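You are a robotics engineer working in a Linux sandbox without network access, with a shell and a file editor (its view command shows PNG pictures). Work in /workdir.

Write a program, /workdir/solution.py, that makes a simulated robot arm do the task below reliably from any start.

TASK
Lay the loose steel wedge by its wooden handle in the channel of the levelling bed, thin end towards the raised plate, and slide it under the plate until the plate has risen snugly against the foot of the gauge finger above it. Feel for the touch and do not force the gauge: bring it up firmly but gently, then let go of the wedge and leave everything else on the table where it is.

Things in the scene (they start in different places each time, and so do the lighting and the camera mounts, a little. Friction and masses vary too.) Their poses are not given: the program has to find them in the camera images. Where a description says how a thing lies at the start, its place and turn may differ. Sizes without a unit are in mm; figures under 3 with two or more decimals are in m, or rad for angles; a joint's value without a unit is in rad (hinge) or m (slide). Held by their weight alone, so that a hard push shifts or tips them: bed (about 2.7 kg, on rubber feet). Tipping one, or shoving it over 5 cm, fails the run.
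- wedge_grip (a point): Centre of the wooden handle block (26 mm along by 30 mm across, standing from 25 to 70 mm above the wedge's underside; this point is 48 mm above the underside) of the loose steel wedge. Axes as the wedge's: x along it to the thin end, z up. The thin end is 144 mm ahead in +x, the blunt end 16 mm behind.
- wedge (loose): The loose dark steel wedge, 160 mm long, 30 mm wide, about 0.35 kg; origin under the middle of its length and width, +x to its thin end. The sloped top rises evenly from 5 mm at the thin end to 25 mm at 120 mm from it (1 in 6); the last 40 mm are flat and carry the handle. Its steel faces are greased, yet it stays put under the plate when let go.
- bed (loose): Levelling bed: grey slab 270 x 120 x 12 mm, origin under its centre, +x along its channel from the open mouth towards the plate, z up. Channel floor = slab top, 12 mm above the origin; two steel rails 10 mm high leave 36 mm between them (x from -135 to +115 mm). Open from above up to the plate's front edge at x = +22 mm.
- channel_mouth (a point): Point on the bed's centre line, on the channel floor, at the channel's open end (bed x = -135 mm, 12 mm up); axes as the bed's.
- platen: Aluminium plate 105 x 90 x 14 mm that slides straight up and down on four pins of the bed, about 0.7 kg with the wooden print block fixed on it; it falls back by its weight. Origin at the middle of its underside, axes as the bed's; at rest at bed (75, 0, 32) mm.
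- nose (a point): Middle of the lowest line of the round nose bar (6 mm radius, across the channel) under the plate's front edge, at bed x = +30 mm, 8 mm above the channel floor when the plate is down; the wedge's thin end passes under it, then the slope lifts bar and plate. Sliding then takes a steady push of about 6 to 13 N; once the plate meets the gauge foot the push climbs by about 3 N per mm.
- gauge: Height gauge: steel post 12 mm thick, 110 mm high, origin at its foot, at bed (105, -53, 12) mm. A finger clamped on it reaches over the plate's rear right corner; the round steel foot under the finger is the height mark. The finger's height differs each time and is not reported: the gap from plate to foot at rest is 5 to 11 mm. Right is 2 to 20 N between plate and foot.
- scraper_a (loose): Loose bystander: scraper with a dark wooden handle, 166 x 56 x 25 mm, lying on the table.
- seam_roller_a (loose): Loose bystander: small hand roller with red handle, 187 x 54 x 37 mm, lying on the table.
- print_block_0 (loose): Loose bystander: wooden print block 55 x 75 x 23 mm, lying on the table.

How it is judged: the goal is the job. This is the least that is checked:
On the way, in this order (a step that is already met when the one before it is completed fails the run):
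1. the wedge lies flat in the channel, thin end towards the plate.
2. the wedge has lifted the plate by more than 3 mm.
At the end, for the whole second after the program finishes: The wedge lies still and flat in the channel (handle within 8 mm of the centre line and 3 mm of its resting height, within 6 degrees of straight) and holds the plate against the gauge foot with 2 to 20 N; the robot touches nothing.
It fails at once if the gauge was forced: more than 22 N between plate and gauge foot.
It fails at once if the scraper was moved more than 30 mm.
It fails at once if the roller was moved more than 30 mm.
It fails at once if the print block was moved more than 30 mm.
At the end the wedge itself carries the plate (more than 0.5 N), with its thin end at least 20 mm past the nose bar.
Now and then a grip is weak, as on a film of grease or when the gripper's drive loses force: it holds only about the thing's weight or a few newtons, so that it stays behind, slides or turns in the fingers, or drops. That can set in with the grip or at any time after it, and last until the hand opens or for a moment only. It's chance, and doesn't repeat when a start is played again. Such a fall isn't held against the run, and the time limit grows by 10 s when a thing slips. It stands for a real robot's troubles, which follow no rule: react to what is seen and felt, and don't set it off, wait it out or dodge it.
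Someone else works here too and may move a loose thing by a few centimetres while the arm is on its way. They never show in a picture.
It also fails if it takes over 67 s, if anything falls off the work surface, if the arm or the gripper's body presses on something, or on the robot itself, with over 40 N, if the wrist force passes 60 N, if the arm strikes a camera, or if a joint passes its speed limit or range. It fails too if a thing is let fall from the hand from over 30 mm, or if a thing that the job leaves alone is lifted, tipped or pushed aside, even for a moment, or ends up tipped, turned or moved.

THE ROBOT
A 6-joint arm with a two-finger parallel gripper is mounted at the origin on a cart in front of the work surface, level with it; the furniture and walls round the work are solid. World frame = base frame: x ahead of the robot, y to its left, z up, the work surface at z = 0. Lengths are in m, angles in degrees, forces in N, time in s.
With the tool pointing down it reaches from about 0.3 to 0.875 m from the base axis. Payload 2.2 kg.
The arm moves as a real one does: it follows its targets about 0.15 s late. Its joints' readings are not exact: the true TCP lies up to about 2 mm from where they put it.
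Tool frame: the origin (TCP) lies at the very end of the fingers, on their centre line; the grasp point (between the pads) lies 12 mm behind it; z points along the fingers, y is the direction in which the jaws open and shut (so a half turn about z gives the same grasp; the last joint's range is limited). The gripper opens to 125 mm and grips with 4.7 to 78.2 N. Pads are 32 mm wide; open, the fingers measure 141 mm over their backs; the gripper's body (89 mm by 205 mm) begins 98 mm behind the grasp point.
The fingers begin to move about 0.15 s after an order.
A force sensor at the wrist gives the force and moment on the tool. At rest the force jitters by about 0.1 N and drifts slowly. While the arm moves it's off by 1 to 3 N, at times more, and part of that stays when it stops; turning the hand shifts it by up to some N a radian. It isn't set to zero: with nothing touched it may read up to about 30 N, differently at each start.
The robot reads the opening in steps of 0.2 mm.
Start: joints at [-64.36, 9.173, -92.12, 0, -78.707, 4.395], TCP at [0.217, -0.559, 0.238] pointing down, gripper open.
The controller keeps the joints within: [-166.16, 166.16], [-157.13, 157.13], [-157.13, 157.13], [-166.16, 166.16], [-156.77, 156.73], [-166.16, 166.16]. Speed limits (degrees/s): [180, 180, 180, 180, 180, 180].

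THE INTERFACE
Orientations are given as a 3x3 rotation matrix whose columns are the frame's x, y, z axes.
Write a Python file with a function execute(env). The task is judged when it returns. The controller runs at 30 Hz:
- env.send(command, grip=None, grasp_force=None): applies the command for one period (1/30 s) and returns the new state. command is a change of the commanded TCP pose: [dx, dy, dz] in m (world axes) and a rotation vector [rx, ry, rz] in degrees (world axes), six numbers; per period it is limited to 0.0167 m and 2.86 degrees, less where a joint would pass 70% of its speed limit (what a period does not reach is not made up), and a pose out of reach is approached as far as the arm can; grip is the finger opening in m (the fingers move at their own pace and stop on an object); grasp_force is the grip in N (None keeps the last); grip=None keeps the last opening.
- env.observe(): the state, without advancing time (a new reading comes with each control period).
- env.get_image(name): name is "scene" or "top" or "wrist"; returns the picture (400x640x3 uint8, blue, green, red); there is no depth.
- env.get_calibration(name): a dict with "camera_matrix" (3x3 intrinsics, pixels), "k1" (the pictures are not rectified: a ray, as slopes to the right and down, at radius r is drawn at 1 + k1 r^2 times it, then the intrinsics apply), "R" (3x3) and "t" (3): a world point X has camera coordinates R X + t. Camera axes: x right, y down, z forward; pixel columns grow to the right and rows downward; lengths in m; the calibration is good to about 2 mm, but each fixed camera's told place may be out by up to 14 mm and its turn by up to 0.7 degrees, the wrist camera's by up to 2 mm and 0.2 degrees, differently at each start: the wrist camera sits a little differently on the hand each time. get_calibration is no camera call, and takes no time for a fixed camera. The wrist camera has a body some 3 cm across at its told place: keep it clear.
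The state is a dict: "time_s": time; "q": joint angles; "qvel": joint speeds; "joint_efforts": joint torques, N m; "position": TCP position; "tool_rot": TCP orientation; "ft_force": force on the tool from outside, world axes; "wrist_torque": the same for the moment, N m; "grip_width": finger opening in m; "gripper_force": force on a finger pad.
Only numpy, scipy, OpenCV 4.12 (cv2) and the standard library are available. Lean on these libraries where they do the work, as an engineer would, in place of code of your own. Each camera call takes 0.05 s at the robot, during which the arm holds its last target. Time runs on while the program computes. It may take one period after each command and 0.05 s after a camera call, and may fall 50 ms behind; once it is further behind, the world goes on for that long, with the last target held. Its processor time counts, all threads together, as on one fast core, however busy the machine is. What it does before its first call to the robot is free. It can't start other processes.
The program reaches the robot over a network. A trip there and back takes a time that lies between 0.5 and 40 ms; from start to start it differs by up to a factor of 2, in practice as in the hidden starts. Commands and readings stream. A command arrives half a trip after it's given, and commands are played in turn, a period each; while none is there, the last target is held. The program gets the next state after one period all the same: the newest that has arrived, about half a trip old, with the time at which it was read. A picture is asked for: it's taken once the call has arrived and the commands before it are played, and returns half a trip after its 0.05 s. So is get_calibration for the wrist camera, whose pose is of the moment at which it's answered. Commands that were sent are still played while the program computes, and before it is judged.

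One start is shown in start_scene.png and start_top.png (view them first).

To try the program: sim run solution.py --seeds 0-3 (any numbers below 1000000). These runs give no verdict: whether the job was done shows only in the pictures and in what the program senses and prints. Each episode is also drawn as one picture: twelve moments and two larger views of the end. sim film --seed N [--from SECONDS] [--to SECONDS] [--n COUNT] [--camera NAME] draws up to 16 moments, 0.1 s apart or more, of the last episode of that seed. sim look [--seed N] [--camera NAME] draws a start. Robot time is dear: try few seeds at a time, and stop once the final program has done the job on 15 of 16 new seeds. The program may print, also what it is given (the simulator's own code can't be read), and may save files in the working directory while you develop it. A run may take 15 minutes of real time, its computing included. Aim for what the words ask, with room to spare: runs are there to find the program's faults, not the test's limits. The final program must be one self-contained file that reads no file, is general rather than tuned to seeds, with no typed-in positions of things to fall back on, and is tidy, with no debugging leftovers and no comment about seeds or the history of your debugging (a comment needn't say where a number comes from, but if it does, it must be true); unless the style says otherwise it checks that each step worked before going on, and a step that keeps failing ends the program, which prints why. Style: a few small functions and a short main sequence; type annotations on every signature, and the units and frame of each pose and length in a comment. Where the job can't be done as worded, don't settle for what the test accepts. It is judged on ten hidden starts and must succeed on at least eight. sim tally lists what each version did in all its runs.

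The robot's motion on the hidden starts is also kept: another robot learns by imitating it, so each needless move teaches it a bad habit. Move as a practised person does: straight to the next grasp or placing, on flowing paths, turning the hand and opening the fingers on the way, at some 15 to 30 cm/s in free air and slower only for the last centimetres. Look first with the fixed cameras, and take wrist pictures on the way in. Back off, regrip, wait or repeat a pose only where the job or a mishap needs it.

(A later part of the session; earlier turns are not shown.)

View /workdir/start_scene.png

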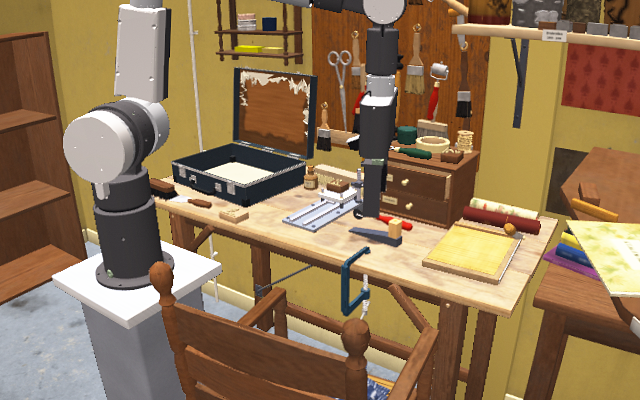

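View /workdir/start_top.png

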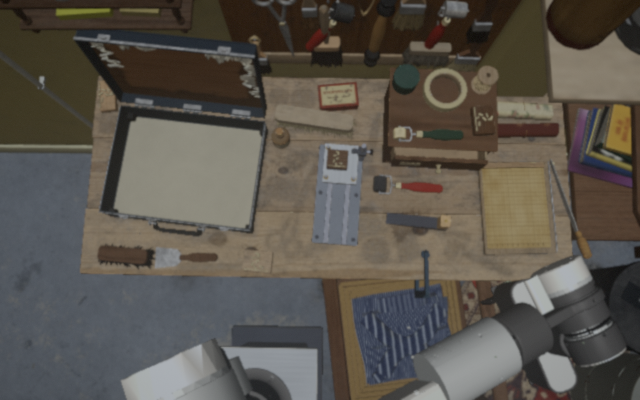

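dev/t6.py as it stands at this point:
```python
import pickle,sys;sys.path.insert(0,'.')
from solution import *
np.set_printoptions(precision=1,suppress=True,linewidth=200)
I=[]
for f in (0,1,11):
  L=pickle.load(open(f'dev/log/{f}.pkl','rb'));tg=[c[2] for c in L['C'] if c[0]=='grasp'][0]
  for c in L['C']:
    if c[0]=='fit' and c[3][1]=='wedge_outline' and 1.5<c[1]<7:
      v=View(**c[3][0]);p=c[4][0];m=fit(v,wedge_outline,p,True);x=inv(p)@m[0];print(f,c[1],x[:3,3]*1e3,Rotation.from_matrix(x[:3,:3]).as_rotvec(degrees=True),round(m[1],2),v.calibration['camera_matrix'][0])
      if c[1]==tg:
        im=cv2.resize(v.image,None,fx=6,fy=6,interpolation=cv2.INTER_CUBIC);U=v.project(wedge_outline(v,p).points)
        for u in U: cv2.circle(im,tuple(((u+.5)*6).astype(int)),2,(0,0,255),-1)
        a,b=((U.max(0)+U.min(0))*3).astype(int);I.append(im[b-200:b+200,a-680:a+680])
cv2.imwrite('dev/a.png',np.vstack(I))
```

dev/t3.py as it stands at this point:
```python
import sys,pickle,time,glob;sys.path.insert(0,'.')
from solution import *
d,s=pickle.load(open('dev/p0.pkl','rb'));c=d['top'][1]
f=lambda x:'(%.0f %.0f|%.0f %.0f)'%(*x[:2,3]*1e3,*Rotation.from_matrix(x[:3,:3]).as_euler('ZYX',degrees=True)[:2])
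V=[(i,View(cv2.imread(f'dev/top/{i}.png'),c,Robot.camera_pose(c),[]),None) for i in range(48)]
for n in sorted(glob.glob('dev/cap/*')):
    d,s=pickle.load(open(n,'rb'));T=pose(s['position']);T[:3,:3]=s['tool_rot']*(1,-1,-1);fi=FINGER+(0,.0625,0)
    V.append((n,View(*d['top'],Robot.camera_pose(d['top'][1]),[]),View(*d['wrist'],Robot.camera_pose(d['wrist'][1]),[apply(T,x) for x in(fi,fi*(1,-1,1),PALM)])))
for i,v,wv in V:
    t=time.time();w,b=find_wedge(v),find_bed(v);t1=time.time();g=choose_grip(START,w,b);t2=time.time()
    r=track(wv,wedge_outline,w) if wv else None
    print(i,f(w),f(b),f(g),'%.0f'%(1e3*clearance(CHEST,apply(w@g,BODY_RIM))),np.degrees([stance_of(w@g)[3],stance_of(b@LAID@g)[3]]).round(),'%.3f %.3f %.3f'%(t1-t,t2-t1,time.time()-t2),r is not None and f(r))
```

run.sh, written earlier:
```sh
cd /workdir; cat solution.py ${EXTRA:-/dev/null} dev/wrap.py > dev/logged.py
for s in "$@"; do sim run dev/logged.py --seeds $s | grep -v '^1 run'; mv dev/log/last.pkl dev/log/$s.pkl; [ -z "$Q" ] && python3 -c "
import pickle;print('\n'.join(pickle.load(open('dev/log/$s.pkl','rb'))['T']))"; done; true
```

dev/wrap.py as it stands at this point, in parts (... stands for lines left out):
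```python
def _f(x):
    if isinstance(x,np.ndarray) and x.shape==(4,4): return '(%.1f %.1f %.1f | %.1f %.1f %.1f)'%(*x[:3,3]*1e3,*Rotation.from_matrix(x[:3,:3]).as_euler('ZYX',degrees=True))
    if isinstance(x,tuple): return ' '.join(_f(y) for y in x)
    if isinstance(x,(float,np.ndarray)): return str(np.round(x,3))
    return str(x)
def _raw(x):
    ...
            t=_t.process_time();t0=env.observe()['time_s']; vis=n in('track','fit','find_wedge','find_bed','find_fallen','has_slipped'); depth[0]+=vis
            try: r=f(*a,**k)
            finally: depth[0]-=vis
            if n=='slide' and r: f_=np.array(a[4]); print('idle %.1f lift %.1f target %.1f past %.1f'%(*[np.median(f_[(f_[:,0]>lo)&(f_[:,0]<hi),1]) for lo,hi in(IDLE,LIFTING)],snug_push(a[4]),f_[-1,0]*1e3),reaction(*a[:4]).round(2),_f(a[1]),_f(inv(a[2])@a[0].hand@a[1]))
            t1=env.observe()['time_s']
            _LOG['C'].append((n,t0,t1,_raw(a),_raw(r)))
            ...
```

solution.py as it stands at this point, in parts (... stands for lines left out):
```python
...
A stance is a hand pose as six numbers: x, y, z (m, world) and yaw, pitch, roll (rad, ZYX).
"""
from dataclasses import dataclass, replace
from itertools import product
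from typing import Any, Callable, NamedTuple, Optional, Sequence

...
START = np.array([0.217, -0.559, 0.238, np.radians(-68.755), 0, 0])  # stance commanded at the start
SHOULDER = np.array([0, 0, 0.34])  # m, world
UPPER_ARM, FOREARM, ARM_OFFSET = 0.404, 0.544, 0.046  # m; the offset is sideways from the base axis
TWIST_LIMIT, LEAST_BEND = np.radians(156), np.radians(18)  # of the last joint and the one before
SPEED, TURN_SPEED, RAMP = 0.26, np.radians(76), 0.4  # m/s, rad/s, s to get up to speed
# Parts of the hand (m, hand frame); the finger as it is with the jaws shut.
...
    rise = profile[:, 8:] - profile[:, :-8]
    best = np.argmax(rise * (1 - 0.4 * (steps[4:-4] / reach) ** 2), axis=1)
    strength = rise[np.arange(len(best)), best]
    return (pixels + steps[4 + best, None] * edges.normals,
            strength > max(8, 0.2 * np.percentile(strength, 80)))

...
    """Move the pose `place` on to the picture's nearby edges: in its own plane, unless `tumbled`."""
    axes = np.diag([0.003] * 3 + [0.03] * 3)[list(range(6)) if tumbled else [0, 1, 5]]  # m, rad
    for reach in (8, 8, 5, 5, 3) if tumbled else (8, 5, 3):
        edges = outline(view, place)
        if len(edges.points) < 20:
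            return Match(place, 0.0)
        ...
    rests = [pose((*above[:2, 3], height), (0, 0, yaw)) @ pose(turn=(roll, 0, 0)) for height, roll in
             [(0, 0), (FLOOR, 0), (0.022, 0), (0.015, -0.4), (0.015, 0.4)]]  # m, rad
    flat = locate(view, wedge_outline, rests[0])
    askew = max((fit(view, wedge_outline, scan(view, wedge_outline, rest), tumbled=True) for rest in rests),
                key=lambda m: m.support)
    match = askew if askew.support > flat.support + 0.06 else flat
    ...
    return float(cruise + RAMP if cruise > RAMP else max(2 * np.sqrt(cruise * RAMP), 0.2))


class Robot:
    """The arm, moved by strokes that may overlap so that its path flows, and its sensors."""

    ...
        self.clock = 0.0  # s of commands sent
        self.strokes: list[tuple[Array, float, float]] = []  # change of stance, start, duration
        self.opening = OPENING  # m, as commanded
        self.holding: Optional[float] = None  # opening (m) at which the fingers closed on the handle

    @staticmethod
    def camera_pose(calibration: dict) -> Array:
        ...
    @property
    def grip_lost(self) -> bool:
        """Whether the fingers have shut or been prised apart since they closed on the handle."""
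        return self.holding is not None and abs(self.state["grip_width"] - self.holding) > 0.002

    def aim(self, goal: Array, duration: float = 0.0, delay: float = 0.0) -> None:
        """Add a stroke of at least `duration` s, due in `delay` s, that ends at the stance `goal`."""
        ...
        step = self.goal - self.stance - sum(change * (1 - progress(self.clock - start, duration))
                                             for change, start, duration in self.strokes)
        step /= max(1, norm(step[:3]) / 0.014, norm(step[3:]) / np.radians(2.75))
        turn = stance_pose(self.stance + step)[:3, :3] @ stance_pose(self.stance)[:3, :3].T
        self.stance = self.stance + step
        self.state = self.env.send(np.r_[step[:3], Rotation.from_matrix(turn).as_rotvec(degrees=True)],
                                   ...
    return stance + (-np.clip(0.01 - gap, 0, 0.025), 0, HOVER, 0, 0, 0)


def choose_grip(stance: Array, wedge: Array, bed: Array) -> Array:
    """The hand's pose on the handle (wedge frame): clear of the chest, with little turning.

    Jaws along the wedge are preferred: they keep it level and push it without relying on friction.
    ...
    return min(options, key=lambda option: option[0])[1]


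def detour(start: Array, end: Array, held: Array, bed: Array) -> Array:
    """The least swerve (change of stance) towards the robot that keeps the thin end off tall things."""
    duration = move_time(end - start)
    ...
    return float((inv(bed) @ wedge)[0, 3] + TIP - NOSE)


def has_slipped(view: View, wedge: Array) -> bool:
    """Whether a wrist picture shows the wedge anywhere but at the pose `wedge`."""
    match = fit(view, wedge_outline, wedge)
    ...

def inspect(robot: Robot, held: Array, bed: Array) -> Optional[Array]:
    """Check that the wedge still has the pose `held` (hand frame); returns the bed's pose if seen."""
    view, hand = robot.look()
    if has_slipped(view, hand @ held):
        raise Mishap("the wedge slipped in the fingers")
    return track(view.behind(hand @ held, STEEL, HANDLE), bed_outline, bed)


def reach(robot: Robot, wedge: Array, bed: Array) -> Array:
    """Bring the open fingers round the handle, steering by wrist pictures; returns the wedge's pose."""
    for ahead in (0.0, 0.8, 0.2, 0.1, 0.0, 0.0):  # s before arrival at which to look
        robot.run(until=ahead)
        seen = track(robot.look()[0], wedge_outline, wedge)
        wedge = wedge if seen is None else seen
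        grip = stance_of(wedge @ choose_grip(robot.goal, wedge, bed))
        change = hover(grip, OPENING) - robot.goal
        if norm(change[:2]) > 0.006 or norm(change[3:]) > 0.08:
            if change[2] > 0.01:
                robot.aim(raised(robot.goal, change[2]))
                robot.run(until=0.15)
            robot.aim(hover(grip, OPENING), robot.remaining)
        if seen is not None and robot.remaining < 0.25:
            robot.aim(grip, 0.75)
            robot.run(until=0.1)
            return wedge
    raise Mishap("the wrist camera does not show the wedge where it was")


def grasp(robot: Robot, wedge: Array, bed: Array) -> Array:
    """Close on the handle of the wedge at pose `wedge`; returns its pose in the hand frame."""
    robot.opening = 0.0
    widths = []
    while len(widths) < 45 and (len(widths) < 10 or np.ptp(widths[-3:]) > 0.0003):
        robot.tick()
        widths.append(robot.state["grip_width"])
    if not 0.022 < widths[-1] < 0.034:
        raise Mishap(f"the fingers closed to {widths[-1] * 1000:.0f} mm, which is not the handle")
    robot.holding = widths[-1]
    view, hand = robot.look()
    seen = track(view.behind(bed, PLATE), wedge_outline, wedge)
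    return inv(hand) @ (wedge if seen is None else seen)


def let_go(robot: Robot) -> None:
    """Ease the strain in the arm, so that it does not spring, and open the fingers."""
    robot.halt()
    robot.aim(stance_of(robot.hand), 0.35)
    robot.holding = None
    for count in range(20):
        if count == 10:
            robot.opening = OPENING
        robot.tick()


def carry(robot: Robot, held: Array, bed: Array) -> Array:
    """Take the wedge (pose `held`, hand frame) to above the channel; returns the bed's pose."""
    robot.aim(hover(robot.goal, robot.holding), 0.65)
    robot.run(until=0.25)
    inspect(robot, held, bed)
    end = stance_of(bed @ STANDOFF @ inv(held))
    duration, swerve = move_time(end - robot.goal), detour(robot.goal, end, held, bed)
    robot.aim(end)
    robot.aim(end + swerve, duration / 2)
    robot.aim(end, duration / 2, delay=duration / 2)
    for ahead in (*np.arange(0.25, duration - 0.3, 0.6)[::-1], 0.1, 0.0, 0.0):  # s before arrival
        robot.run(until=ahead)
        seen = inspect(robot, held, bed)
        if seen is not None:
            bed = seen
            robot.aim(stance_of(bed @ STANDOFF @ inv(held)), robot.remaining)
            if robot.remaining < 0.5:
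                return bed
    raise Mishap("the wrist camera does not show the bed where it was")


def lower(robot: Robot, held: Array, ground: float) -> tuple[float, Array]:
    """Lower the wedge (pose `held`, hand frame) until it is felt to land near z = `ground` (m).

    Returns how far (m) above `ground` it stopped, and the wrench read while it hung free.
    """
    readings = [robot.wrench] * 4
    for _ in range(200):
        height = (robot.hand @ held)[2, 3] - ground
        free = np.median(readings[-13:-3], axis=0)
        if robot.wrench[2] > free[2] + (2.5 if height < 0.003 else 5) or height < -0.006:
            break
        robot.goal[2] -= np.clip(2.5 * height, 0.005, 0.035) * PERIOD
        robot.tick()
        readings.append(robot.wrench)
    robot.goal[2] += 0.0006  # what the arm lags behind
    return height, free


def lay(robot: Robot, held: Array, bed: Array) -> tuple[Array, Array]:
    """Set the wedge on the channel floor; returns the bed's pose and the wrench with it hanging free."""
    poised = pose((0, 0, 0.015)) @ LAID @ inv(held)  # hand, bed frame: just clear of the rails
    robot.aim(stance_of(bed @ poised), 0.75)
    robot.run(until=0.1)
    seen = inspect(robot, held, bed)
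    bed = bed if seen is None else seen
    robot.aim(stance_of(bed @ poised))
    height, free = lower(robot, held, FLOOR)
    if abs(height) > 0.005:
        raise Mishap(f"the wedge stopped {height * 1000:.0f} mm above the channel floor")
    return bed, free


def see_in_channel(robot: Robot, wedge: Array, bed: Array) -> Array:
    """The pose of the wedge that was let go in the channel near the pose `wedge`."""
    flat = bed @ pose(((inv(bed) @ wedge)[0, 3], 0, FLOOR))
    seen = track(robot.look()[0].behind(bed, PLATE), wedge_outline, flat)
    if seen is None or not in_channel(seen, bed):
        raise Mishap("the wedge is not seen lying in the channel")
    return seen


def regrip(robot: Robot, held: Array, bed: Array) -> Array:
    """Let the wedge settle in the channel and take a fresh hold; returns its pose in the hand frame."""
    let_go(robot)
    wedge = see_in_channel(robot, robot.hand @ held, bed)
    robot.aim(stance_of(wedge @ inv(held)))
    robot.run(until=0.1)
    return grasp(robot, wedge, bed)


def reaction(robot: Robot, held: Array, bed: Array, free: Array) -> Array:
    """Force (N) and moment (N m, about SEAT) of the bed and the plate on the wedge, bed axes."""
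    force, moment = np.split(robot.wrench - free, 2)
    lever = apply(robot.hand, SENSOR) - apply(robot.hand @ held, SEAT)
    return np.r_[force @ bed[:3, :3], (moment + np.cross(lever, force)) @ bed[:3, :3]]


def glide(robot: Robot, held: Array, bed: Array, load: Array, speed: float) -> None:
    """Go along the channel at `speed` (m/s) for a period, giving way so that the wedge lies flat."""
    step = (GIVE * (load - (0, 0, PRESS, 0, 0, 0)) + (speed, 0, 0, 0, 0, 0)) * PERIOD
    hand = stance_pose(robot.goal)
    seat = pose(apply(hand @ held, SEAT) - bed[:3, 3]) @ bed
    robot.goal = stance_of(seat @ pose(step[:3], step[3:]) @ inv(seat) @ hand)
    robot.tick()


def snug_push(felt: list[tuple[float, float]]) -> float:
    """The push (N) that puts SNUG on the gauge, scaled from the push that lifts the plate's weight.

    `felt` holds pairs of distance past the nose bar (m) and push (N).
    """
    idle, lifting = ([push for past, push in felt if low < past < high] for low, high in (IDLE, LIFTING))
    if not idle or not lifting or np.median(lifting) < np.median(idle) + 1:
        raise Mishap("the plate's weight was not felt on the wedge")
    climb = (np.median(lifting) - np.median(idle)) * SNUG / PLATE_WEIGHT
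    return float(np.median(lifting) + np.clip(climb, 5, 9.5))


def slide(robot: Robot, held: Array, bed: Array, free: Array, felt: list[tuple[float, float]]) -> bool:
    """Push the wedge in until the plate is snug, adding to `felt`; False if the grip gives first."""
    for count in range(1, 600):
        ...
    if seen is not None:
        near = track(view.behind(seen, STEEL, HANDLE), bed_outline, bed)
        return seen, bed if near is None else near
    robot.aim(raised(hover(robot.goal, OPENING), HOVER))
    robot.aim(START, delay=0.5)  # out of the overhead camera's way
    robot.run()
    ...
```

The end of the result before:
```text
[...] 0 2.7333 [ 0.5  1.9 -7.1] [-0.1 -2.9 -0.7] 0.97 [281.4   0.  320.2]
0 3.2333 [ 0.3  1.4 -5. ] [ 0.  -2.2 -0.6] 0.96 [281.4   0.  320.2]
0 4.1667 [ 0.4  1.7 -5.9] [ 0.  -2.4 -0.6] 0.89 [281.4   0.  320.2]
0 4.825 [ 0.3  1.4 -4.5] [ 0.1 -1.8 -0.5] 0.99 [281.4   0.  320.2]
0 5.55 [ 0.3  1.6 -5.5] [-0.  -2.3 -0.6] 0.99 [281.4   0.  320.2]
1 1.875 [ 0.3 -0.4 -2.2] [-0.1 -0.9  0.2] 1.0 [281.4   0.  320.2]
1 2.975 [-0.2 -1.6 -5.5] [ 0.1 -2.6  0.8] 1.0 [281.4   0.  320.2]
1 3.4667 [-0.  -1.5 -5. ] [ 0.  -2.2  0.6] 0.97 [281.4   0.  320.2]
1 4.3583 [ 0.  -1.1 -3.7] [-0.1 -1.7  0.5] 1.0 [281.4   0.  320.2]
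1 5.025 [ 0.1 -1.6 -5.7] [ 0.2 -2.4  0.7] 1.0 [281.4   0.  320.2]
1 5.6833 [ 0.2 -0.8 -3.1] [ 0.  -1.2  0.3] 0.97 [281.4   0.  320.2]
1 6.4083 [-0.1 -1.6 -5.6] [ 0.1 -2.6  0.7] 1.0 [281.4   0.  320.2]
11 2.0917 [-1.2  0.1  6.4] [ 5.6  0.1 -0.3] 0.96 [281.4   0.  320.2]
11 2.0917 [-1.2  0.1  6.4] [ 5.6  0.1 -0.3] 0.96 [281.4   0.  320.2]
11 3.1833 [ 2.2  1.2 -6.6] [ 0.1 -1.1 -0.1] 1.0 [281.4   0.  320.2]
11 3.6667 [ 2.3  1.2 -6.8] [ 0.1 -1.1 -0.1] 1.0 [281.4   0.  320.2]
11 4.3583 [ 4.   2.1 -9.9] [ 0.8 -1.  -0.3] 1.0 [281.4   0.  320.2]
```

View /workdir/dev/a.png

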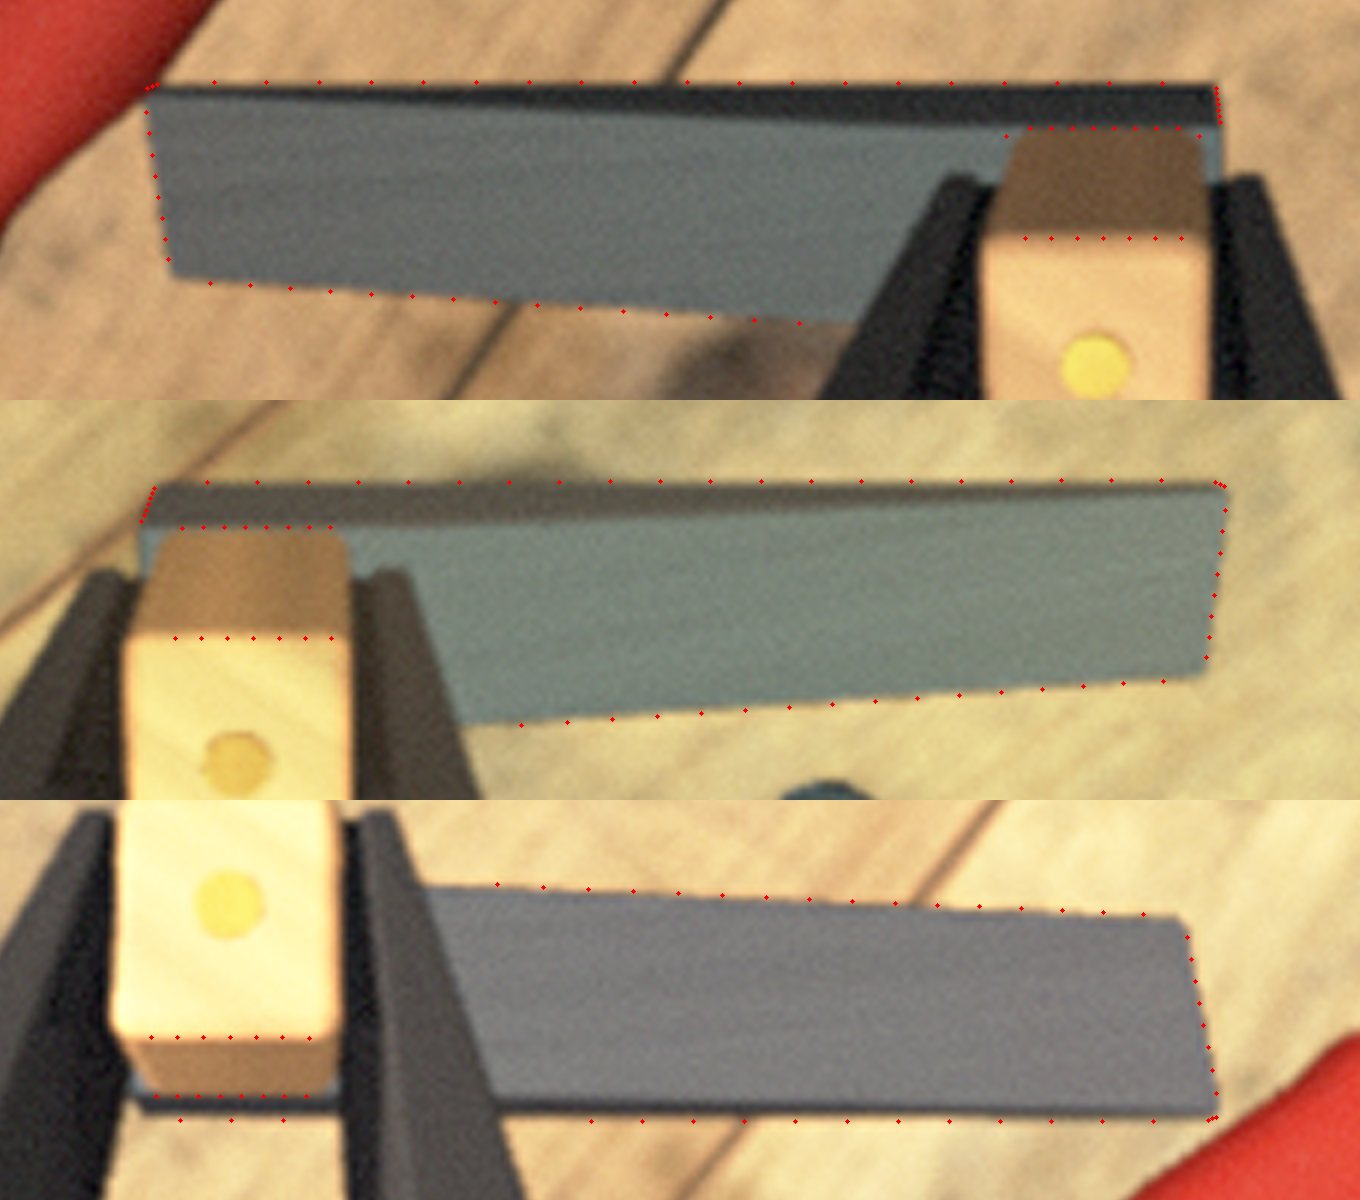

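```bash
cd /workdir; python3 - <<'E'
s=open('solution.py').read()
def rep(a,b):
    global s
    assert s.count(a)==1,(a,s.count(a)); s=s.replace(a,b)
def between(a,b,new):
    global s
    i=s.index(a);j=s.index(b,i) if b else len(s); s=s[:i]+new+s[j:]
rep("def tilt(",'''def jacobian(joints: Array) -> Array:
    """The TCP's motion (m and rad, world axes) per rad of each joint, at these joint angles (rad)."""
    links = [pose(offset, np.multiply(axis, angle)) for (offset, axis), angle in zip(JOINTS, joints)]
    frames = np.array(list(accumulate(links, np.matmul)))
    axes = np.einsum("nij,nj->ni", frames[:, :3, :3], [axis for _, axis in JOINTS])
    return np.c_[np.cross(axes, frames[-1, :3, 3] - frames[:, :3, 3]), axes].T


def tilt(''')
rep("import product","import accumulate, product")
rep("TWIST_LIMIT, LEAST_BEND =",'''JOINTS = [(SHOULDER, (0, 0, 1)), ((0, 0.016, 0), (0, 1, 0)),  # offset (m) and axis in the link before
          ((0, 0, UPPER_ARM), (0, -1, 0)), ((0, 0, FOREARM), (0, 0, 1)),
          ((0, -0.062, 0), (0, -1, 0)), ((0, 0, 0.393), (0, 0, 1))]
TWIST_LIMIT, LEAST_BEND =''')
rep("    return (pixels + steps[4 + best, None] * edges.normals,","    return (pixels + (steps[4 + best, None] + BLOOM) * edges.normals,")
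rep("TRIES = 4\n",'''TRIES = 4
# Pictures.
BLOOM = 0.4  # pixels by which blur moves an edge towards its dark side
FLAT, ANY_WAY = (0, 1, 5), (0, 1, 2, 3, 4, 5)  # freedoms of a fit: own x, y, z, then turns about them
''')
between("def fit(","        edges = outline(view, place)",'''def fit(view: View, outline: Outline, place: Array, freedoms: Sequence[int] = FLAT) -> Match:
    """Move the pose `place` on to the picture's nearby edges."""
    axes = np.diag([0.003] * 3 + [0.03] * 3)[list(freedoms)]  # m, rad
    for reach in (8, 8, 5, 5, 3) if freedoms == ANY_WAY else (8, 5, 3):
''')
rep("rest), tumbled=True)","rest), ANY_WAY)")
rep("class Robot:",'''class Hold(NamedTuple):
    """How the wedge sits in the fingers."""
    width: float  # m between the pads
    wedge: Array  # its pose in the hand frame
    pictured: Array  # the same from the wrist picture alone, which later pictures are compared with


class Robot:''')
rep("        self.holding: Optional[float] = None  # opening (m) at which the fingers closed on the handle\n","        self.hold: Optional[Hold] = None\n")
rep('''self.holding is not None and abs(self.state["grip_width"] - self.holding) > 0.002
''','''self.hold is not None and abs(self.state["grip_width"] - self.hold.width) > 0.002

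    @property
    def wedge(self) -> Array:
        """The held wedge's pose."""
        return self.hand @ self.hold.wedge

    def stance_for(self, wedge: Array) -> Array:
        """The stance that puts the held wedge at the pose `wedge`."""
        return stance_of(wedge @ inv(self.hold.wedge))
''')
between("    def tick(","        turn = stance_pose(self.stance + step)",'''    def step_to(self, clock: float) -> Array:
        """The change of stance that the strokes ask for by the time `clock` (s)."""
        return self.goal - self.stance - sum(change * (1 - progress(clock - start, duration))
                                             for change, start, duration in self.strokes)

    def motion(self, step: Array) -> Array:
        """A change of stance as a shift (m) and a rotation vector (rad), world axes."""
        turn = stance_pose(self.stance + step)[:3, :3] @ stance_pose(self.stance)[:3, :3].T
        return np.r_[step[:3], Rotation.from_matrix(turn).as_rotvec()]

    def excess(self, step: Array) -> float:
        """By what factor, 1 or more, a step must shrink so that the controller plays all of it."""
        rate = self.motion(step) / PERIOD
        joints = np.radians(self.state["q"] + 0.12 * np.asarray(self.state["qvel"]))
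        joint_rates = np.linalg.lstsq(jacobian(joints), rate, rcond=None)[0]
        return max(1, norm(rate[:3]) / 0.4, norm(rate[3:]) / np.radians(82),
                   np.abs(joint_rates).max() / np.radians(105))

    def tick(self) -> None:
        """Send one period's command, slowing the strokes down where they would be too fast."""
        self.clock += PERIOD / self.excess(self.step_to(self.clock + PERIOD))
        self.strokes = [stroke for stroke in self.strokes if stroke[1] + stroke[2] > self.clock]
        step = self.step_to(self.clock)
        step /= self.excess(step)
        shift, turn = np.split(self.motion(step), 2)
        self.stance = self.stance + step
        self.state = self.env.send(np.r_[shift, np.degrees(turn)], grip=self.opening, grasp_force=GRIP_FORCE)

@@''')
between("@@","    def run(","")
rep('''robot.aim(raised(hover''','''robot.aim(raised(hover''')
between("def has_slipped","def reach(",'''def fit_between_pads(view: View, hand: Array, held: Array) -> Match:
    """The wedge's pose (hand frame), slid and turned from `held` in the plane of the pads."""
    along = abs(held[1, 0]) > 0.7
    match = fit(view, wedge_outline, hand @ held, (1, 2, 3) if along else (0, 2, 4))
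    return Match(inv(hand) @ match.place, match.support)


def slippage(robot: Robot, view: View, hand: Array) -> float:
    """How far (m) a wrist picture shows the wedge to have slipped; brings the hold up to date."""
    hold = robot.hold
    pictured, support = fit_between_pads(view, hand, hold.pictured)
    if support < 0.6:
        return np.inf
    slip = norm(apply(pictured, SEAT) - apply(hold.pictured, SEAT))
    if slip > 0.002:
        robot.hold = Hold(hold.width, pictured @ inv(hold.pictured) @ hold.wedge, pictured)
    return float(slip)


def inspect(robot: Robot, bed: Array, allowed: float = 0.012) -> Optional[Array]:
    """Check that the wedge has slipped less than `allowed` (m); returns the bed's pose if seen."""
    view, hand = robot.look()
    if slippage(robot, view, hand) > allowed:
        raise Mishap("the wedge slipped in the fingers")
    return track(view.behind(hand @ robot.hold.wedge, STEEL, HANDLE), bed_outline, bed)


''')
rep('''bed: Array) -> Array:
    """Close on the handle of the wedge at pose `wedge`; returns its pose in the hand frame."""''','''bed: Array) -> None:
    """Close on the handle of the wedge at the pose `wedge`, and see how it sits in the fingers."""''')
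between("    robot.holding = widths[-1]",None,'''    view, hand = robot.look()
    view = view.behind(bed, PLATE)
    seen = track(view, wedge_outline, wedge)
    held = inv(hand) @ (wedge if seen is None else seen)
    robot.hold = Hold(widths[-1], held, fit_between_pads(view, hand, held).place)


def let_go(robot: Robot) -> None:
    """Ease the strain in the arm, so that it does not spring, and open the fingers."""
    robot.halt()
    robot.aim(stance_of(robot.hand), 0.35)
    robot.hold = None
    for count in range(18):
        if count == 11:
            robot.opening = OPENING
        robot.tick()


def carry(robot: Robot, bed: Array) -> Array:
    """Lift the wedge and take it to above the channel; returns the bed's pose."""
    robot.aim(hover(robot.goal, robot.hold.width), 0.65)
    robot.run(until=0.25)
    inspect(robot, bed, allowed=0.004)
    end = robot.stance_for(bed @ STANDOFF)
    duration, swerve = move_time(end - robot.goal), detour(robot.goal, end, robot.hold.wedge, bed)
    robot.aim(end)
    robot.aim(end + swerve, duration / 2)
    robot.aim(end, duration / 2, delay=duration / 2)
    for ahead in (*np.arange(0.25, duration - 0.3, 0.7)[::-1], 0.1, 0.0, 0.0):  # s before arrival
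        robot.run(until=ahead)
        seen = inspect(robot, bed)
        if seen is not None:
            bed = seen
            robot.aim(robot.stance_for(bed @ STANDOFF), robot.remaining)
            if robot.remaining < 0.5:
                return bed
    raise Mishap("the wrist camera does not show the bed where it was")


def lower(robot: Robot, ground: float) -> tuple[float, Array]:
    """Lower the wedge until it is felt to land, near z = `ground` (m, world).

    Returns how far (m) above `ground` it stopped, and the wrench read while it hung free.
    """
    readings = [robot.wrench] * 4
    for _ in range(200):
        height = robot.wedge[2, 3] - ground
        free = np.median(readings[-13:-3], axis=0)
        if robot.wrench[2] > free[2] + (2.5 if height < 0.003 else 5) or height < -0.006:
            break
        robot.goal[2] -= np.clip(2.5 * height, 0.005, 0.04) * PERIOD
        robot.tick()
        readings.append(robot.wrench)
    robot.goal[2] += 0.0006  # what the arm lags behind
    return height, free


def lay(robot: Robot, bed: Array) -> tuple[Array, Array]:
    """Set the wedge on the channel floor; returns the bed's pose and the wrench with it hanging free."""
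    poised = pose((0, 0, 0.015)) @ LAID  # bed frame: just clear of the rails
    robot.aim(robot.stance_for(bed @ poised), 0.75)
    robot.run(until=0.1)
    seen = inspect(robot, bed)
    bed = bed if seen is None else seen
    robot.aim(robot.stance_for(bed @ poised))
    robot.run(until=0.21)
    height, free = lower(robot, FLOOR)
    if abs(height) > 0.005:
        raise Mishap(f"the wedge stopped {height * 1000:.0f} mm above the channel floor")
    return bed, free


def see_in_channel(robot: Robot, wedge: Array, bed: Array) -> Array:
    """The pose of the wedge that was let go in the channel near the pose `wedge`."""
    flat = bed @ pose(((inv(bed) @ wedge)[0, 3], 0, FLOOR))
    seen = track(robot.look()[0].behind(bed, PLATE), wedge_outline, flat)
    if seen is None or not in_channel(seen, bed):
        raise Mishap("the wedge is not seen lying in the channel")
    return seen


def grasp_in_channel(robot: Robot, wedge: Array, bed: Array) -> Array:
    """Take hold of a wedge that lies in the channel; returns the wrench as if it hung free."""
    weight = np.array([0, 0, -WEDGE_WEIGHT])
    free = robot.weigh() + np.r_[weight, np.cross(apply(wedge, SEAT) - apply(robot.hand, SENSOR), weight)]
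    grasp(robot, see_in_channel(robot, wedge, bed), bed)
    return free


def regrip(robot: Robot, bed: Array) -> None:
    """Let the wedge settle in the channel and take a fresh hold."""
    wedge = robot.wedge
    let_go(robot)
    wedge = see_in_channel(robot, wedge, bed)
    robot.aim(robot.goal + np.r_[apply(wedge, GRIP_POINT) - apply(robot.hand, PADS), 0, 0, 0])
    robot.run(until=0.1)
    grasp(robot, wedge, bed)


def reaction(robot: Robot, bed: Array, free: Array) -> Array:
    """Force (N) and moment (N m, about SEAT) of the bed and the plate on the wedge, bed axes."""
    force, moment = np.split(robot.wrench - free, 2)
    lever = apply(robot.hand, SENSOR) - apply(robot.wedge, SEAT)
    return np.r_[force @ bed[:3, :3], (moment + np.cross(lever, force)) @ bed[:3, :3]]


def glide(robot: Robot, bed: Array, load: Array, speed: float) -> None:
    """Go along the channel at `speed` (m/s) for a period, giving way so that the wedge lies flat."""
    step = (GIVE * (load - (0, 0, PRESS, 0, 0, 0)) + (speed, 0, 0, 0, 0, 0)) * PERIOD
    hand = stance_pose(robot.goal)
    seat = pose(apply(hand @ robot.hold.wedge, SEAT) - bed[:3, 3]) @ bed
    robot.goal = stance_of(seat @ pose(step[:3], step[3:]) @ inv(seat) @ hand)
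    robot.tick()


'''+s[s.index("def snug_push"):s.index("def slide(")]+'''def slide(robot: Robot, bed: Array, free: Array, felt: list[tuple[float, float]]) -> bool:
    """Push the wedge in until the plate is snug, adding to `felt`; False if the grip gives first."""
    for count in range(1, 600):
        load, past = reaction(robot, bed, free), past_nose(robot.wedge, bed)
        felt.append((past, -load[0] - FRICTION * (load[2] - PRESS)))
        speed = np.interp(past, (0.005, *LIFTING), (0.035, 0.018, 0.009)) * min(1, count / 8)
        if past >= LIFTING[1]:
            short = snug_push(felt) - np.mean(felt[-4:], axis=0)[1]
            if short < 0:
                return True
            speed = min(speed, max(0.002 * short, 0.003))
        if past > DEEPEST or norm(load[:2]) > 27:
            raise Mishap(f"no clear touch: {-load[0]:.0f} N of push at {past * 1000:.0f} mm past the nose")
        glide(robot, bed, load, speed)
        if robot.grip_lost:
            return False
        if count % 20 == 0 and past > IDLE[1]:
            view, hand = robot.look()
            if slippage(robot, view.behind(bed, PLATE), hand) > 0.003:
                return False
    raise Mishap("the wedge does not go in")


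def survey(robot: Robot) -> tuple[Array, Array]:
    """The poses of the wedge and the bed, from the overhead camera."""
    view = robot.look_from_top()
    return find_wedge(view), find_bed(view)


def set_down(robot: Robot, *rests: Array) -> None:
    """Put a badly held wedge down at the nearest of the poses `rests`, unless it drops first."""
    robot.hold = robot.hold._replace(width=robot.state["grip_width"])
    rest = min(rests, key=lambda place: norm(place[:2, 3] - robot.wedge[:2, 3]))
    over = robot.stance_for(rest)
    robot.aim(raised(over, robot.goal[2] - over[2]))
    try:
        robot.run()
    except Mishap:
        robot.halt()
    if robot.state["grip_width"] > 0.024:
        lower(robot, rest[2, 3])


def recover(robot: Robot, wedge: Array, bed: Array) -> tuple[Array, Array]:
    """Free the hand; returns the poses of the wedge, which last lay at `wedge`, and of the bed."""
    robot.halt()
    if robot.hold is not None:
        if robot.state["grip_width"] > 0.024:
            set_down(robot, wedge, bed @ LAID)
        wedge = robot.wedge
    let_go(robot)
    view = robot.look()[0]
    wedge = find_fallen(view, wedge)
    if wedge is not None:
        seen = track(view.behind(wedge, STEEL, HANDLE), bed_outline, bed)
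        return wedge, bed if seen is None else seen
    robot.aim(raised(hover(robot.goal, OPENING), HOVER))
    robot.aim(START, delay=0.5)  # out of the overhead camera's way
    robot.run()
    return survey(robot)


def place_wedge(robot: Robot, wedge: Array, bed: Array) -> tuple[Array, Array]:
    """Get the wedge into the channel, still held; returns the bed's pose and the free wrench."""
    for _ in range(TRIES):
        try:
            wedge = reach(robot, wedge, bed)
            if in_channel(wedge, bed):
                return bed, grasp_in_channel(robot, wedge, bed)
            grasp(robot, wedge, bed)
            taken = robot.hold.wedge
            bed = carry(robot, bed)
            bed, free = lay(robot, bed)
            if max(tilt(wedge), tilt(inv(taken) @ robot.hold.wedge)) > 0.015:
                wedge = robot.wedge
                regrip(robot, bed)
            return bed, free
        except Mishap as mishap:
            print(f"Mishap: {mishap}.")
            wedge, bed = recover(robot, wedge, bed)
    raise Mishap(f"the wedge could not be laid in the channel in {TRIES} tries")


def raise_plate(robot: Robot, bed: Array, free: Array) -> Array:
    """Slide the wedge home, with a fresh hold whenever the grip gives; returns the wedge's pose."""
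    felt: list[tuple[float, float]] = []
    for _ in range(TRIES):
        if slide(robot, bed, free, felt):
            return robot.wedge
        print("Mishap: the grip gave while sliding.")
        regrip(robot, bed)
        reached = past_nose(robot.wedge, bed)
        felt = [reading for reading in felt if reading[0] < reached]
    raise Mishap(f"the grip gave {TRIES} times while sliding")


def withdraw(robot: Robot) -> None:
    """Let go and lift the hand clear."""
    let_go(robot)
    robot.aim(hover(robot.goal, OPENING), 0.7)
    robot.run()


def execute(env: Any) -> None:
    """Do the job, or print why it could not be done."""
    robot = Robot(env)
    try:
        wedge, bed = survey(robot)
        bed, free = place_wedge(robot, wedge, bed)
        wedge = raise_plate(robot, bed, free)
        withdraw(robot)
        depth = past_nose(see_in_channel(robot, wedge, bed), bed)
        print(f"Done: the plate is snug, with the thin end {depth * 1000:.0f} mm past the nose bar.")
    except Mishap as mishap:
        print(f"Stopped: {mishap}.")
        if robot.hold is not None:
            withdraw(robot)
''')
# in the slide the wedge lies on the floor, so only its creep along the channel matters
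rep('''            if slippage(robot, view.behind(bed, PLATE), hand) > 0.003:
                return False''','''            expected = hand @ robot.hold.wedge
            seen = track(view.behind(bed, PLATE), wedge_outline, expected)
            if seen is not None and norm(seen[:3, 3] - expected[:3, 3]) > 0.003:
                return False''')
open('solution.py','w').write(s)
s=open('dev/wrap.py').read()
s=s.replace("has_slipped","slippage").replace("a[4]","a[3]").replace("a[:4]).round(2),_f(a[1]),_f(inv(a[2])@a[0].hand@a[1])","a[:3]).round(2),_f(a[0].hold.wedge),_f(inv(a[1])@a[0].wedge)").replace("np.round(x,3)","np.round(x,4)")
open('dev/wrap.py','w').write(s)
E
sed -i 's/p,True)/p,ANY_WAY)/' dev/t6.py; python3 dev/t6.py;  OMP_NUM_THREADS=1 python3 dev/t3.py | cut -c1-50 | paste - - -; bash dev/run.sh 11 28 32
```

```text
0 1.6083 [ 0.2 -0.3 -0.2] [-0.7 -0.6 -0. ] 0.97 [281.4   0.  320.2]
0 2.7333 [-0.1  0.8 -3.5] [-0.3 -2.1 -0.5] 0.97 [281.4   0.  320.2]
0 3.2333 [-0.2  0.9 -3.3] [-0.2 -2.  -0.5] 0.96 [281.4   0.  320.2]
0 4.1667 [-0.1  0.6 -2.7] [-0.3 -1.6 -0.3] 0.91 [281.4   0.  320.2]
0 4.825 [-0.3  0.1 -0.5] [-0.2 -0.8 -0.2] 0.99 [281.4   0.  320.2]
0 5.55 [-0.3  0.6 -2.9] [-0.4 -2.  -0.5] 0.97 [281.4   0.  320.2]
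1 1.875 [-0.   0.3  1.3] [ 0.4 -0.7  0.2] 0.98 [281.4   0.  320.2]
1 2.975 [-0.5 -0.3 -1.6] [ 0.4 -1.5  0.4] 1.0 [281.4   0.  320.2]
1 3.4667 [-0.4 -0.4 -1.2] [ 0.2 -1.2  0.4] 0.97 [281.4   0.  320.2]
1 4.3583 [-0.4 -0.2 -0.9] [ 0.3 -1.1  0.3] 1.0 [281.4   0.  320.2]
1 5.025 [-0.2 -0.3 -1.3] [ 0.3 -1.   0.3] 1.0 [281.4   0.  320.2]
1 5.6833 [-0.2 -0.6 -2.9] [ 0.5 -1.8  0.4] 0.97 [281.4   0.  320.2]
1 6.4083 [-0.4 -0.6 -2.9] [ 0.6 -2.   0.5] 1.0 [281.4   0.  320.2]
11 2.0917 [-1.5 -0.2  6.6] [ 3.7 -1.2 -0.5] 1.0 [281.4   0.  320.2]
11 2.0917 [-1.5 -0.2  6.6] [ 3.7 -1.2 -0.5] 1.0 [281.4   0.  320.2]
11 3.1833 [ 1.8  0.5 -1.3] [ 0.   0.6 -0. ] 1.0 [281.4   0.  320.2]
11 3.6667 [ 1.9  0.4 -1.3] [-0.   0.6 -0. ] 1.0 [281.4   0.  320.2]
11 4.3583 [ 3.6  1.3 -4.1] [ 0.6  0.8 -0.2] 0.99 [281.4   0.  320.2]
0 (449 -497|37 0) (574 -189|-12 0) (0 0|-90 0) 54 	1 (526 -379|-129 0) (594 -109|12 0) (0 3|90 -15) 1	2 (533 -290|-160 0) (553 -169|-9 0) (0 0|90 0) 13 
3 (399 -286|-5 0) (552 -139|3 0) (0 0|-90 0) 102 [	4 (557 -293|-93 0) (560 -146|-9 0) (0 0|90 0) 15 [	5 (389 -362|-21 0) (545 -154|-4 0) (0 0|-90 0) 109
6 (527 -408|-134 0) (564 -129|-5 0) (0 5|90 -25) 1	7 (395 -273|9 0) (568 -105|-6 0) (0 0|-90 0) 104 [	8 (460 -303|-17 0) (541 -97|13 0) (0 0|-90 0) 38 [
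9 (523 -350|-103 0) (560 -177|-9 0) (0 0|90 0) 35 	10 (567 -375|-99 0) (549 -147|4 0) (0 3|90 -15) 20	11 (564 -394|-140 0) (524 -175|-13 0) (0 7|90 -35)
12 (566 -351|-119 0) (565 -118|-10 0) (0 3|90 -15)	13 (406 -325|-24 0) (568 -170|-5 0) (0 0|-90 0) 92	14 (475 -368|-79 0) (576 -136|-3 0) (0 0|90 0) 76 
15 (513 -474|110 0) (579 -163|-15 0) (0 0|-90 0) 2	16 (455 -457|-22 0) (544 -199|-2 0) (0 0|-90 0) 43	17 (484 -328|-71 0) (569 -158|-2 0) (0 0|90 0) 56 
18 (402 -220|-30 0) (573 -152|-14 0) (0 0|-90 0) 9	19 (539 -411|131 0) (557 -160|-10 0) (-0 -5|-90 -2	20 (420 -392|-4 0) (572 -164|-4 0) (0 0|-90 0) 82 
21 (517 -247|-134 0) (536 -122|-12 0) (0 0|90 0) 5	22 (481 -321|-65 0) (515 -187|3 0) (0 0|-90 0) 49 	23 (452 -212|-97 0) (595 -127|-11 0) (0 0|90 0) 11
24 (535 -481|133 0) (554 -203|0 0) (-0 -5|-90 -25)	25 (448 -443|77 0) (585 -118|-12 0) (0 0|-90 0) 10	26 (487 -258|5 0) (554 -144|5 0) (0 0|-90 0) 30 [-
27 (529 -380|-142 0) (583 -131|-6 0) (0 7|90 -35) 	28 (525 -312|154 0) (553 -121|7 0) (3 -0|180 15) 1	29 (453 -303|-68 0) (543 -175|-7 0) (0 0|-90 0) 82
30 (472 -335|-88 0) (564 -155|1 0) (0 0|90 0) 95 [	31 (577 -289|-141 0) (604 -177|4 0) (0 0|90 0) 7 [	32 (568 -310|-173 0) (552 -161|-4 0) (0 5|90 -25) 
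33 (484 -373|101 0) (532 -150|-12 0) (0 0|-90 0) 6	34 (467 -327|16 0) (553 -140|5 0) (0 0|-90 0) 31 [	35 (377 -256|-59 0) (562 -159|-6 0) (0 0|-90 0) 14
36 (383 -402|17 0) (523 -195|-5 0) (0 0|-90 0) 115	37 (381 -358|-22 0) (494 -225|4 0) (0 0|-90 0) 117	38 (489 -307|-92 0) (512 -165|-1 0) (0 0|90 0) 81 
39 (525 -441|117 0) (556 -165|-4 0) (-0 -3|-90 -15	40 (450 -472|114 0) (580 -163|-19 0) (0 0|-90 0) 8	41 (431 -375|-51 0) (486 -227|-1 0) (0 0|-90 0) 83
42 (489 -400|124 0) (574 -157|1 0) (0 0|-90 0) 30 	43 (433 -498|-1 0) (549 -212|9 0) (0 0|-90 0) 70 [	44 (385 -351|-7 0) (515 -205|12 0) (0 0|-90 0) 115
45 (526 -431|118 0) (538 -103|9 0) (-0 -3|-90 -15)	46 (398 -397|22 0) (561 -210|5 0) (0 0|-90 0) 100 	47 (533 -413|-130 0) (558 -188|13 0) (0 5|90 -25) 
dev/cap/0.pkl (449 -497|37 0) (574 -189|-12 0) (0 	dev/cap/10.pkl (540 -409|-100 0) (527 -176|3 0) (0	dev/cap/11.pkl (556 -402|-139 0) (511 -184|-12 0) 
dev/cap/12.pkl (556 -366|-118 0) (548 -128|-8 0) (	dev/cap/20.pkl (395 -435|-5 0) (550 -205|-5 0) (0 	dev/cap/27.pkl (513 -419|-139 0) (561 -161|-4 0) (
dev/cap/28.pkl (495 -326|150 0) (536 -138|3 0) (-0	dev/cap/32.pkl (557 -312|-173 0) (541 -160|-4 0) (	dev/cap/36.pkl (388 -417|20 0) (517 -202|-2 0) (0 
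dev/cap/4.pkl (546 -308|-94 0) (555 -163|-11 0) (0	dev/cap/45.pkl (533 -463|117 0) (552 -133|8 0) (-0	
seed 11: ran (4.97 s, 0.11 s of it while the program computed)
  peaks (forces smoothed over 0.04 s; joint_speed as a share of its limit): {'wrist_N': 6.09, 'joint_speed': 0.33}
  printed:
    (robot, bed, allowed=0.004)
        ~~~~~~~^^^^^^^^^^^^^^^^^^^^^^^^^^^
      File "/workdir/dev/logged.py", line 613, in inspect
        if slippage(robot, view, hand) > allowed:
           ~~~~~~~~^^^^^^^^^^^^^^^^^^^
      File "/workdir/dev/logged.py", line 926, in g
        sup=[round(c[4][1],2) for c in _LOG['C'][-4:] if c[0]=='fit' and c[3][0]['image'] is a[0].image and (n!='track' or c[3][1]==a[1].__name__)] if n in('track','slippage','find_fallen') else ''
                                                                                             ^^^^^^^^^^
    AttributeError: 'Robot' object has no attribute 'image'
seed 11 drawn, picture: /workdir/pics/film_18_11.png
0.11 find_wedge (556.1 -401.7 0.0 | -138.6 0.0 0.0)  81ms
0.17 find_bed (511.2 -184.4 0.0 | -11.6 0.0 0.0)  84ms
0.22 track (568.0 -400.6 0.0 | -138.3 0.0 0.0) [0.94] 14ms
0.22 choose_grip (0.0 6.9 43.2 | 90.0 -35.0 0.0)  
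1.44 track (571.9 -399.9 0.0 | -138.4 0.0 0.0) [0.99] 11ms
1.44 choose_grip (0.0 6.9 43.2 | 90.0 -35.0 0.0)  
2.09 track (572.8 -399.1 0.0 | -138.3 0.0 0.0) [0.84, 0.84] 36ms
2.09 choose_grip (0.0 6.9 43.2 | 90.0 -35.0 0.0)  
2.76 reach (572.8 -399.1 0.0 | -138.3 0.0 0.0)  
3.18 track (572.7 -398.7 0.0 | -138.4 0.0 0.0) [0.98] 11ms
3.18 fit (572.7 -398.8 -0.2 | -138.4 0.0 0.0) 0.9831  9ms
3.18 grasp None  
seed 28: ran (4.94 s, 0.11 s of it while the program computed)
  peaks (forces smoothed over 0.04 s; joint_speed as a share of its limit): {'wrist_N': 6.72, 'joint_speed': 0.29}
  printed:
    (robot, bed, allowed=0.004)
        ~~~~~~~^^^^^^^^^^^^^^^^^^^^^^^^^^^
      File "/workdir/dev/logged.py", line 613, in inspect
        if slippage(robot, view, hand) > allowed:
           ~~~~~~~~^^^^^^^^^^^^^^^^^^^
      File "/workdir/dev/logged.py", line 926, in g
        sup=[round(c[4][1],2) for c in _LOG['C'][-4:] if c[0]=='fit' and c[3][0]['image'] is a[0].image and (n!='track' or c[3][1]==a[1].__name__)] if n in('track','slippage','find_fallen') else ''
                                                                                             ^^^^^^^^^^
    AttributeError: 'Robot' object has no attribute 'image'
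seed 28 drawn, picture: /workdir/pics/film_19_28.png
0.11 find_wedge (495.2 -326.0 0.0 | 149.6 0.0 0.0)  87ms
0.17 find_bed (536.3 -137.5 0.0 | 3.4 0.0 0.0)  81ms
0.23 track (495.5 -344.2 0.0 | 149.2 0.0 0.0) [0.98] 16ms
0.23 choose_grip (-0.0 -3.1 41.4 | 90.0 15.0 0.0)  
1.39 track (498.1 -342.4 0.0 | 148.8 0.0 0.0) [0.98] 12ms
1.39 choose_grip (-0.0 -3.1 41.4 | 90.0 15.0 0.0)  
2.05 track (496.7 -342.2 0.0 | 149.3 0.0 0.0) [0.99] 12ms
2.05 choose_grip (-0.0 -3.1 41.4 | 90.0 15.0 0.0)  
2.72 reach (496.7 -342.2 0.0 | 149.3 0.0 0.0)  
3.15 track (498.4 -342.4 0.0 | 149.5 0.0 0.0) [1.0] 12ms
3.15 fit (498.5 -342.1 -0.6 | 149.5 0.0 -0.2) 1.0  11ms
3.15 grasp None  
seed 32: ran (5.11 s, 0.11 s of it while the program computed)
  peaks (forces smoothed over 0.04 s; joint_speed as a share of its limit): {'wrist_N': 4.84, 'joint_speed': 0.41}
  printed:
    (robot, bed, allowed=0.004)
        ~~~~~~~^^^^^^^^^^^^^^^^^^^^^^^^^^^
      File "/workdir/dev/logged.py", line 613, in inspect
        if slippage(robot, view, hand) > allowed:
           ~~~~~~~~^^^^^^^^^^^^^^^^^^^
      File "/workdir/dev/logged.py", line 926, in g
        sup=[round(c[4][1],2) for c in _LOG['C'][-4:] if c[0]=='fit' and c[3][0]['image'] is a[0].image and (n!='track' or c[3][1]==a[1].__name__)] if n in('track','slippage','find_fallen') else ''
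                                                                                             ^^^^^^^^^^
    AttributeError: 'Robot' object has no attribute 'image'
seed 32 drawn, picture: /workdir/pics/film_20_32.png
0.11 find_wedge (556.6 -311.5 0.0 | -173.2 0.0 0.0)  86ms
0.17 find_bed (540.9 -160.3 0.0 | -4.3 0.0 0.0)  86ms
0.23 track (556.1 -334.8 0.0 | -172.8 0.0 0.0) [0.22, 1.0] 41ms
0.23 choose_grip (0.0 6.9 43.2 | 90.0 -35.0 0.0)  
1.56 track (561.4 -333.0 0.0 | -172.6 0.0 0.0) [0.85, 0.85] 35ms
1.56 choose_grip (0.0 6.9 43.2 | 90.0 -35.0 0.0)  
2.23 track (561.8 -331.8 0.0 | -172.8 0.0 0.0) [0.94] 11ms
2.23 choose_grip (0.0 6.9 43.2 | 90.0 -35.0 0.0)  
2.89 reach (561.8 -331.8 0.0 | -172.8 0.0 0.0)  
3.32 track (563.3 -333.0 0.0 | -173.0 0.0 0.0) [1.0] 12ms
3.32 fit (563.3 -333.0 0.2 | -173.0 0.0 0.0) 1.0  12ms
3.32 grasp None
```

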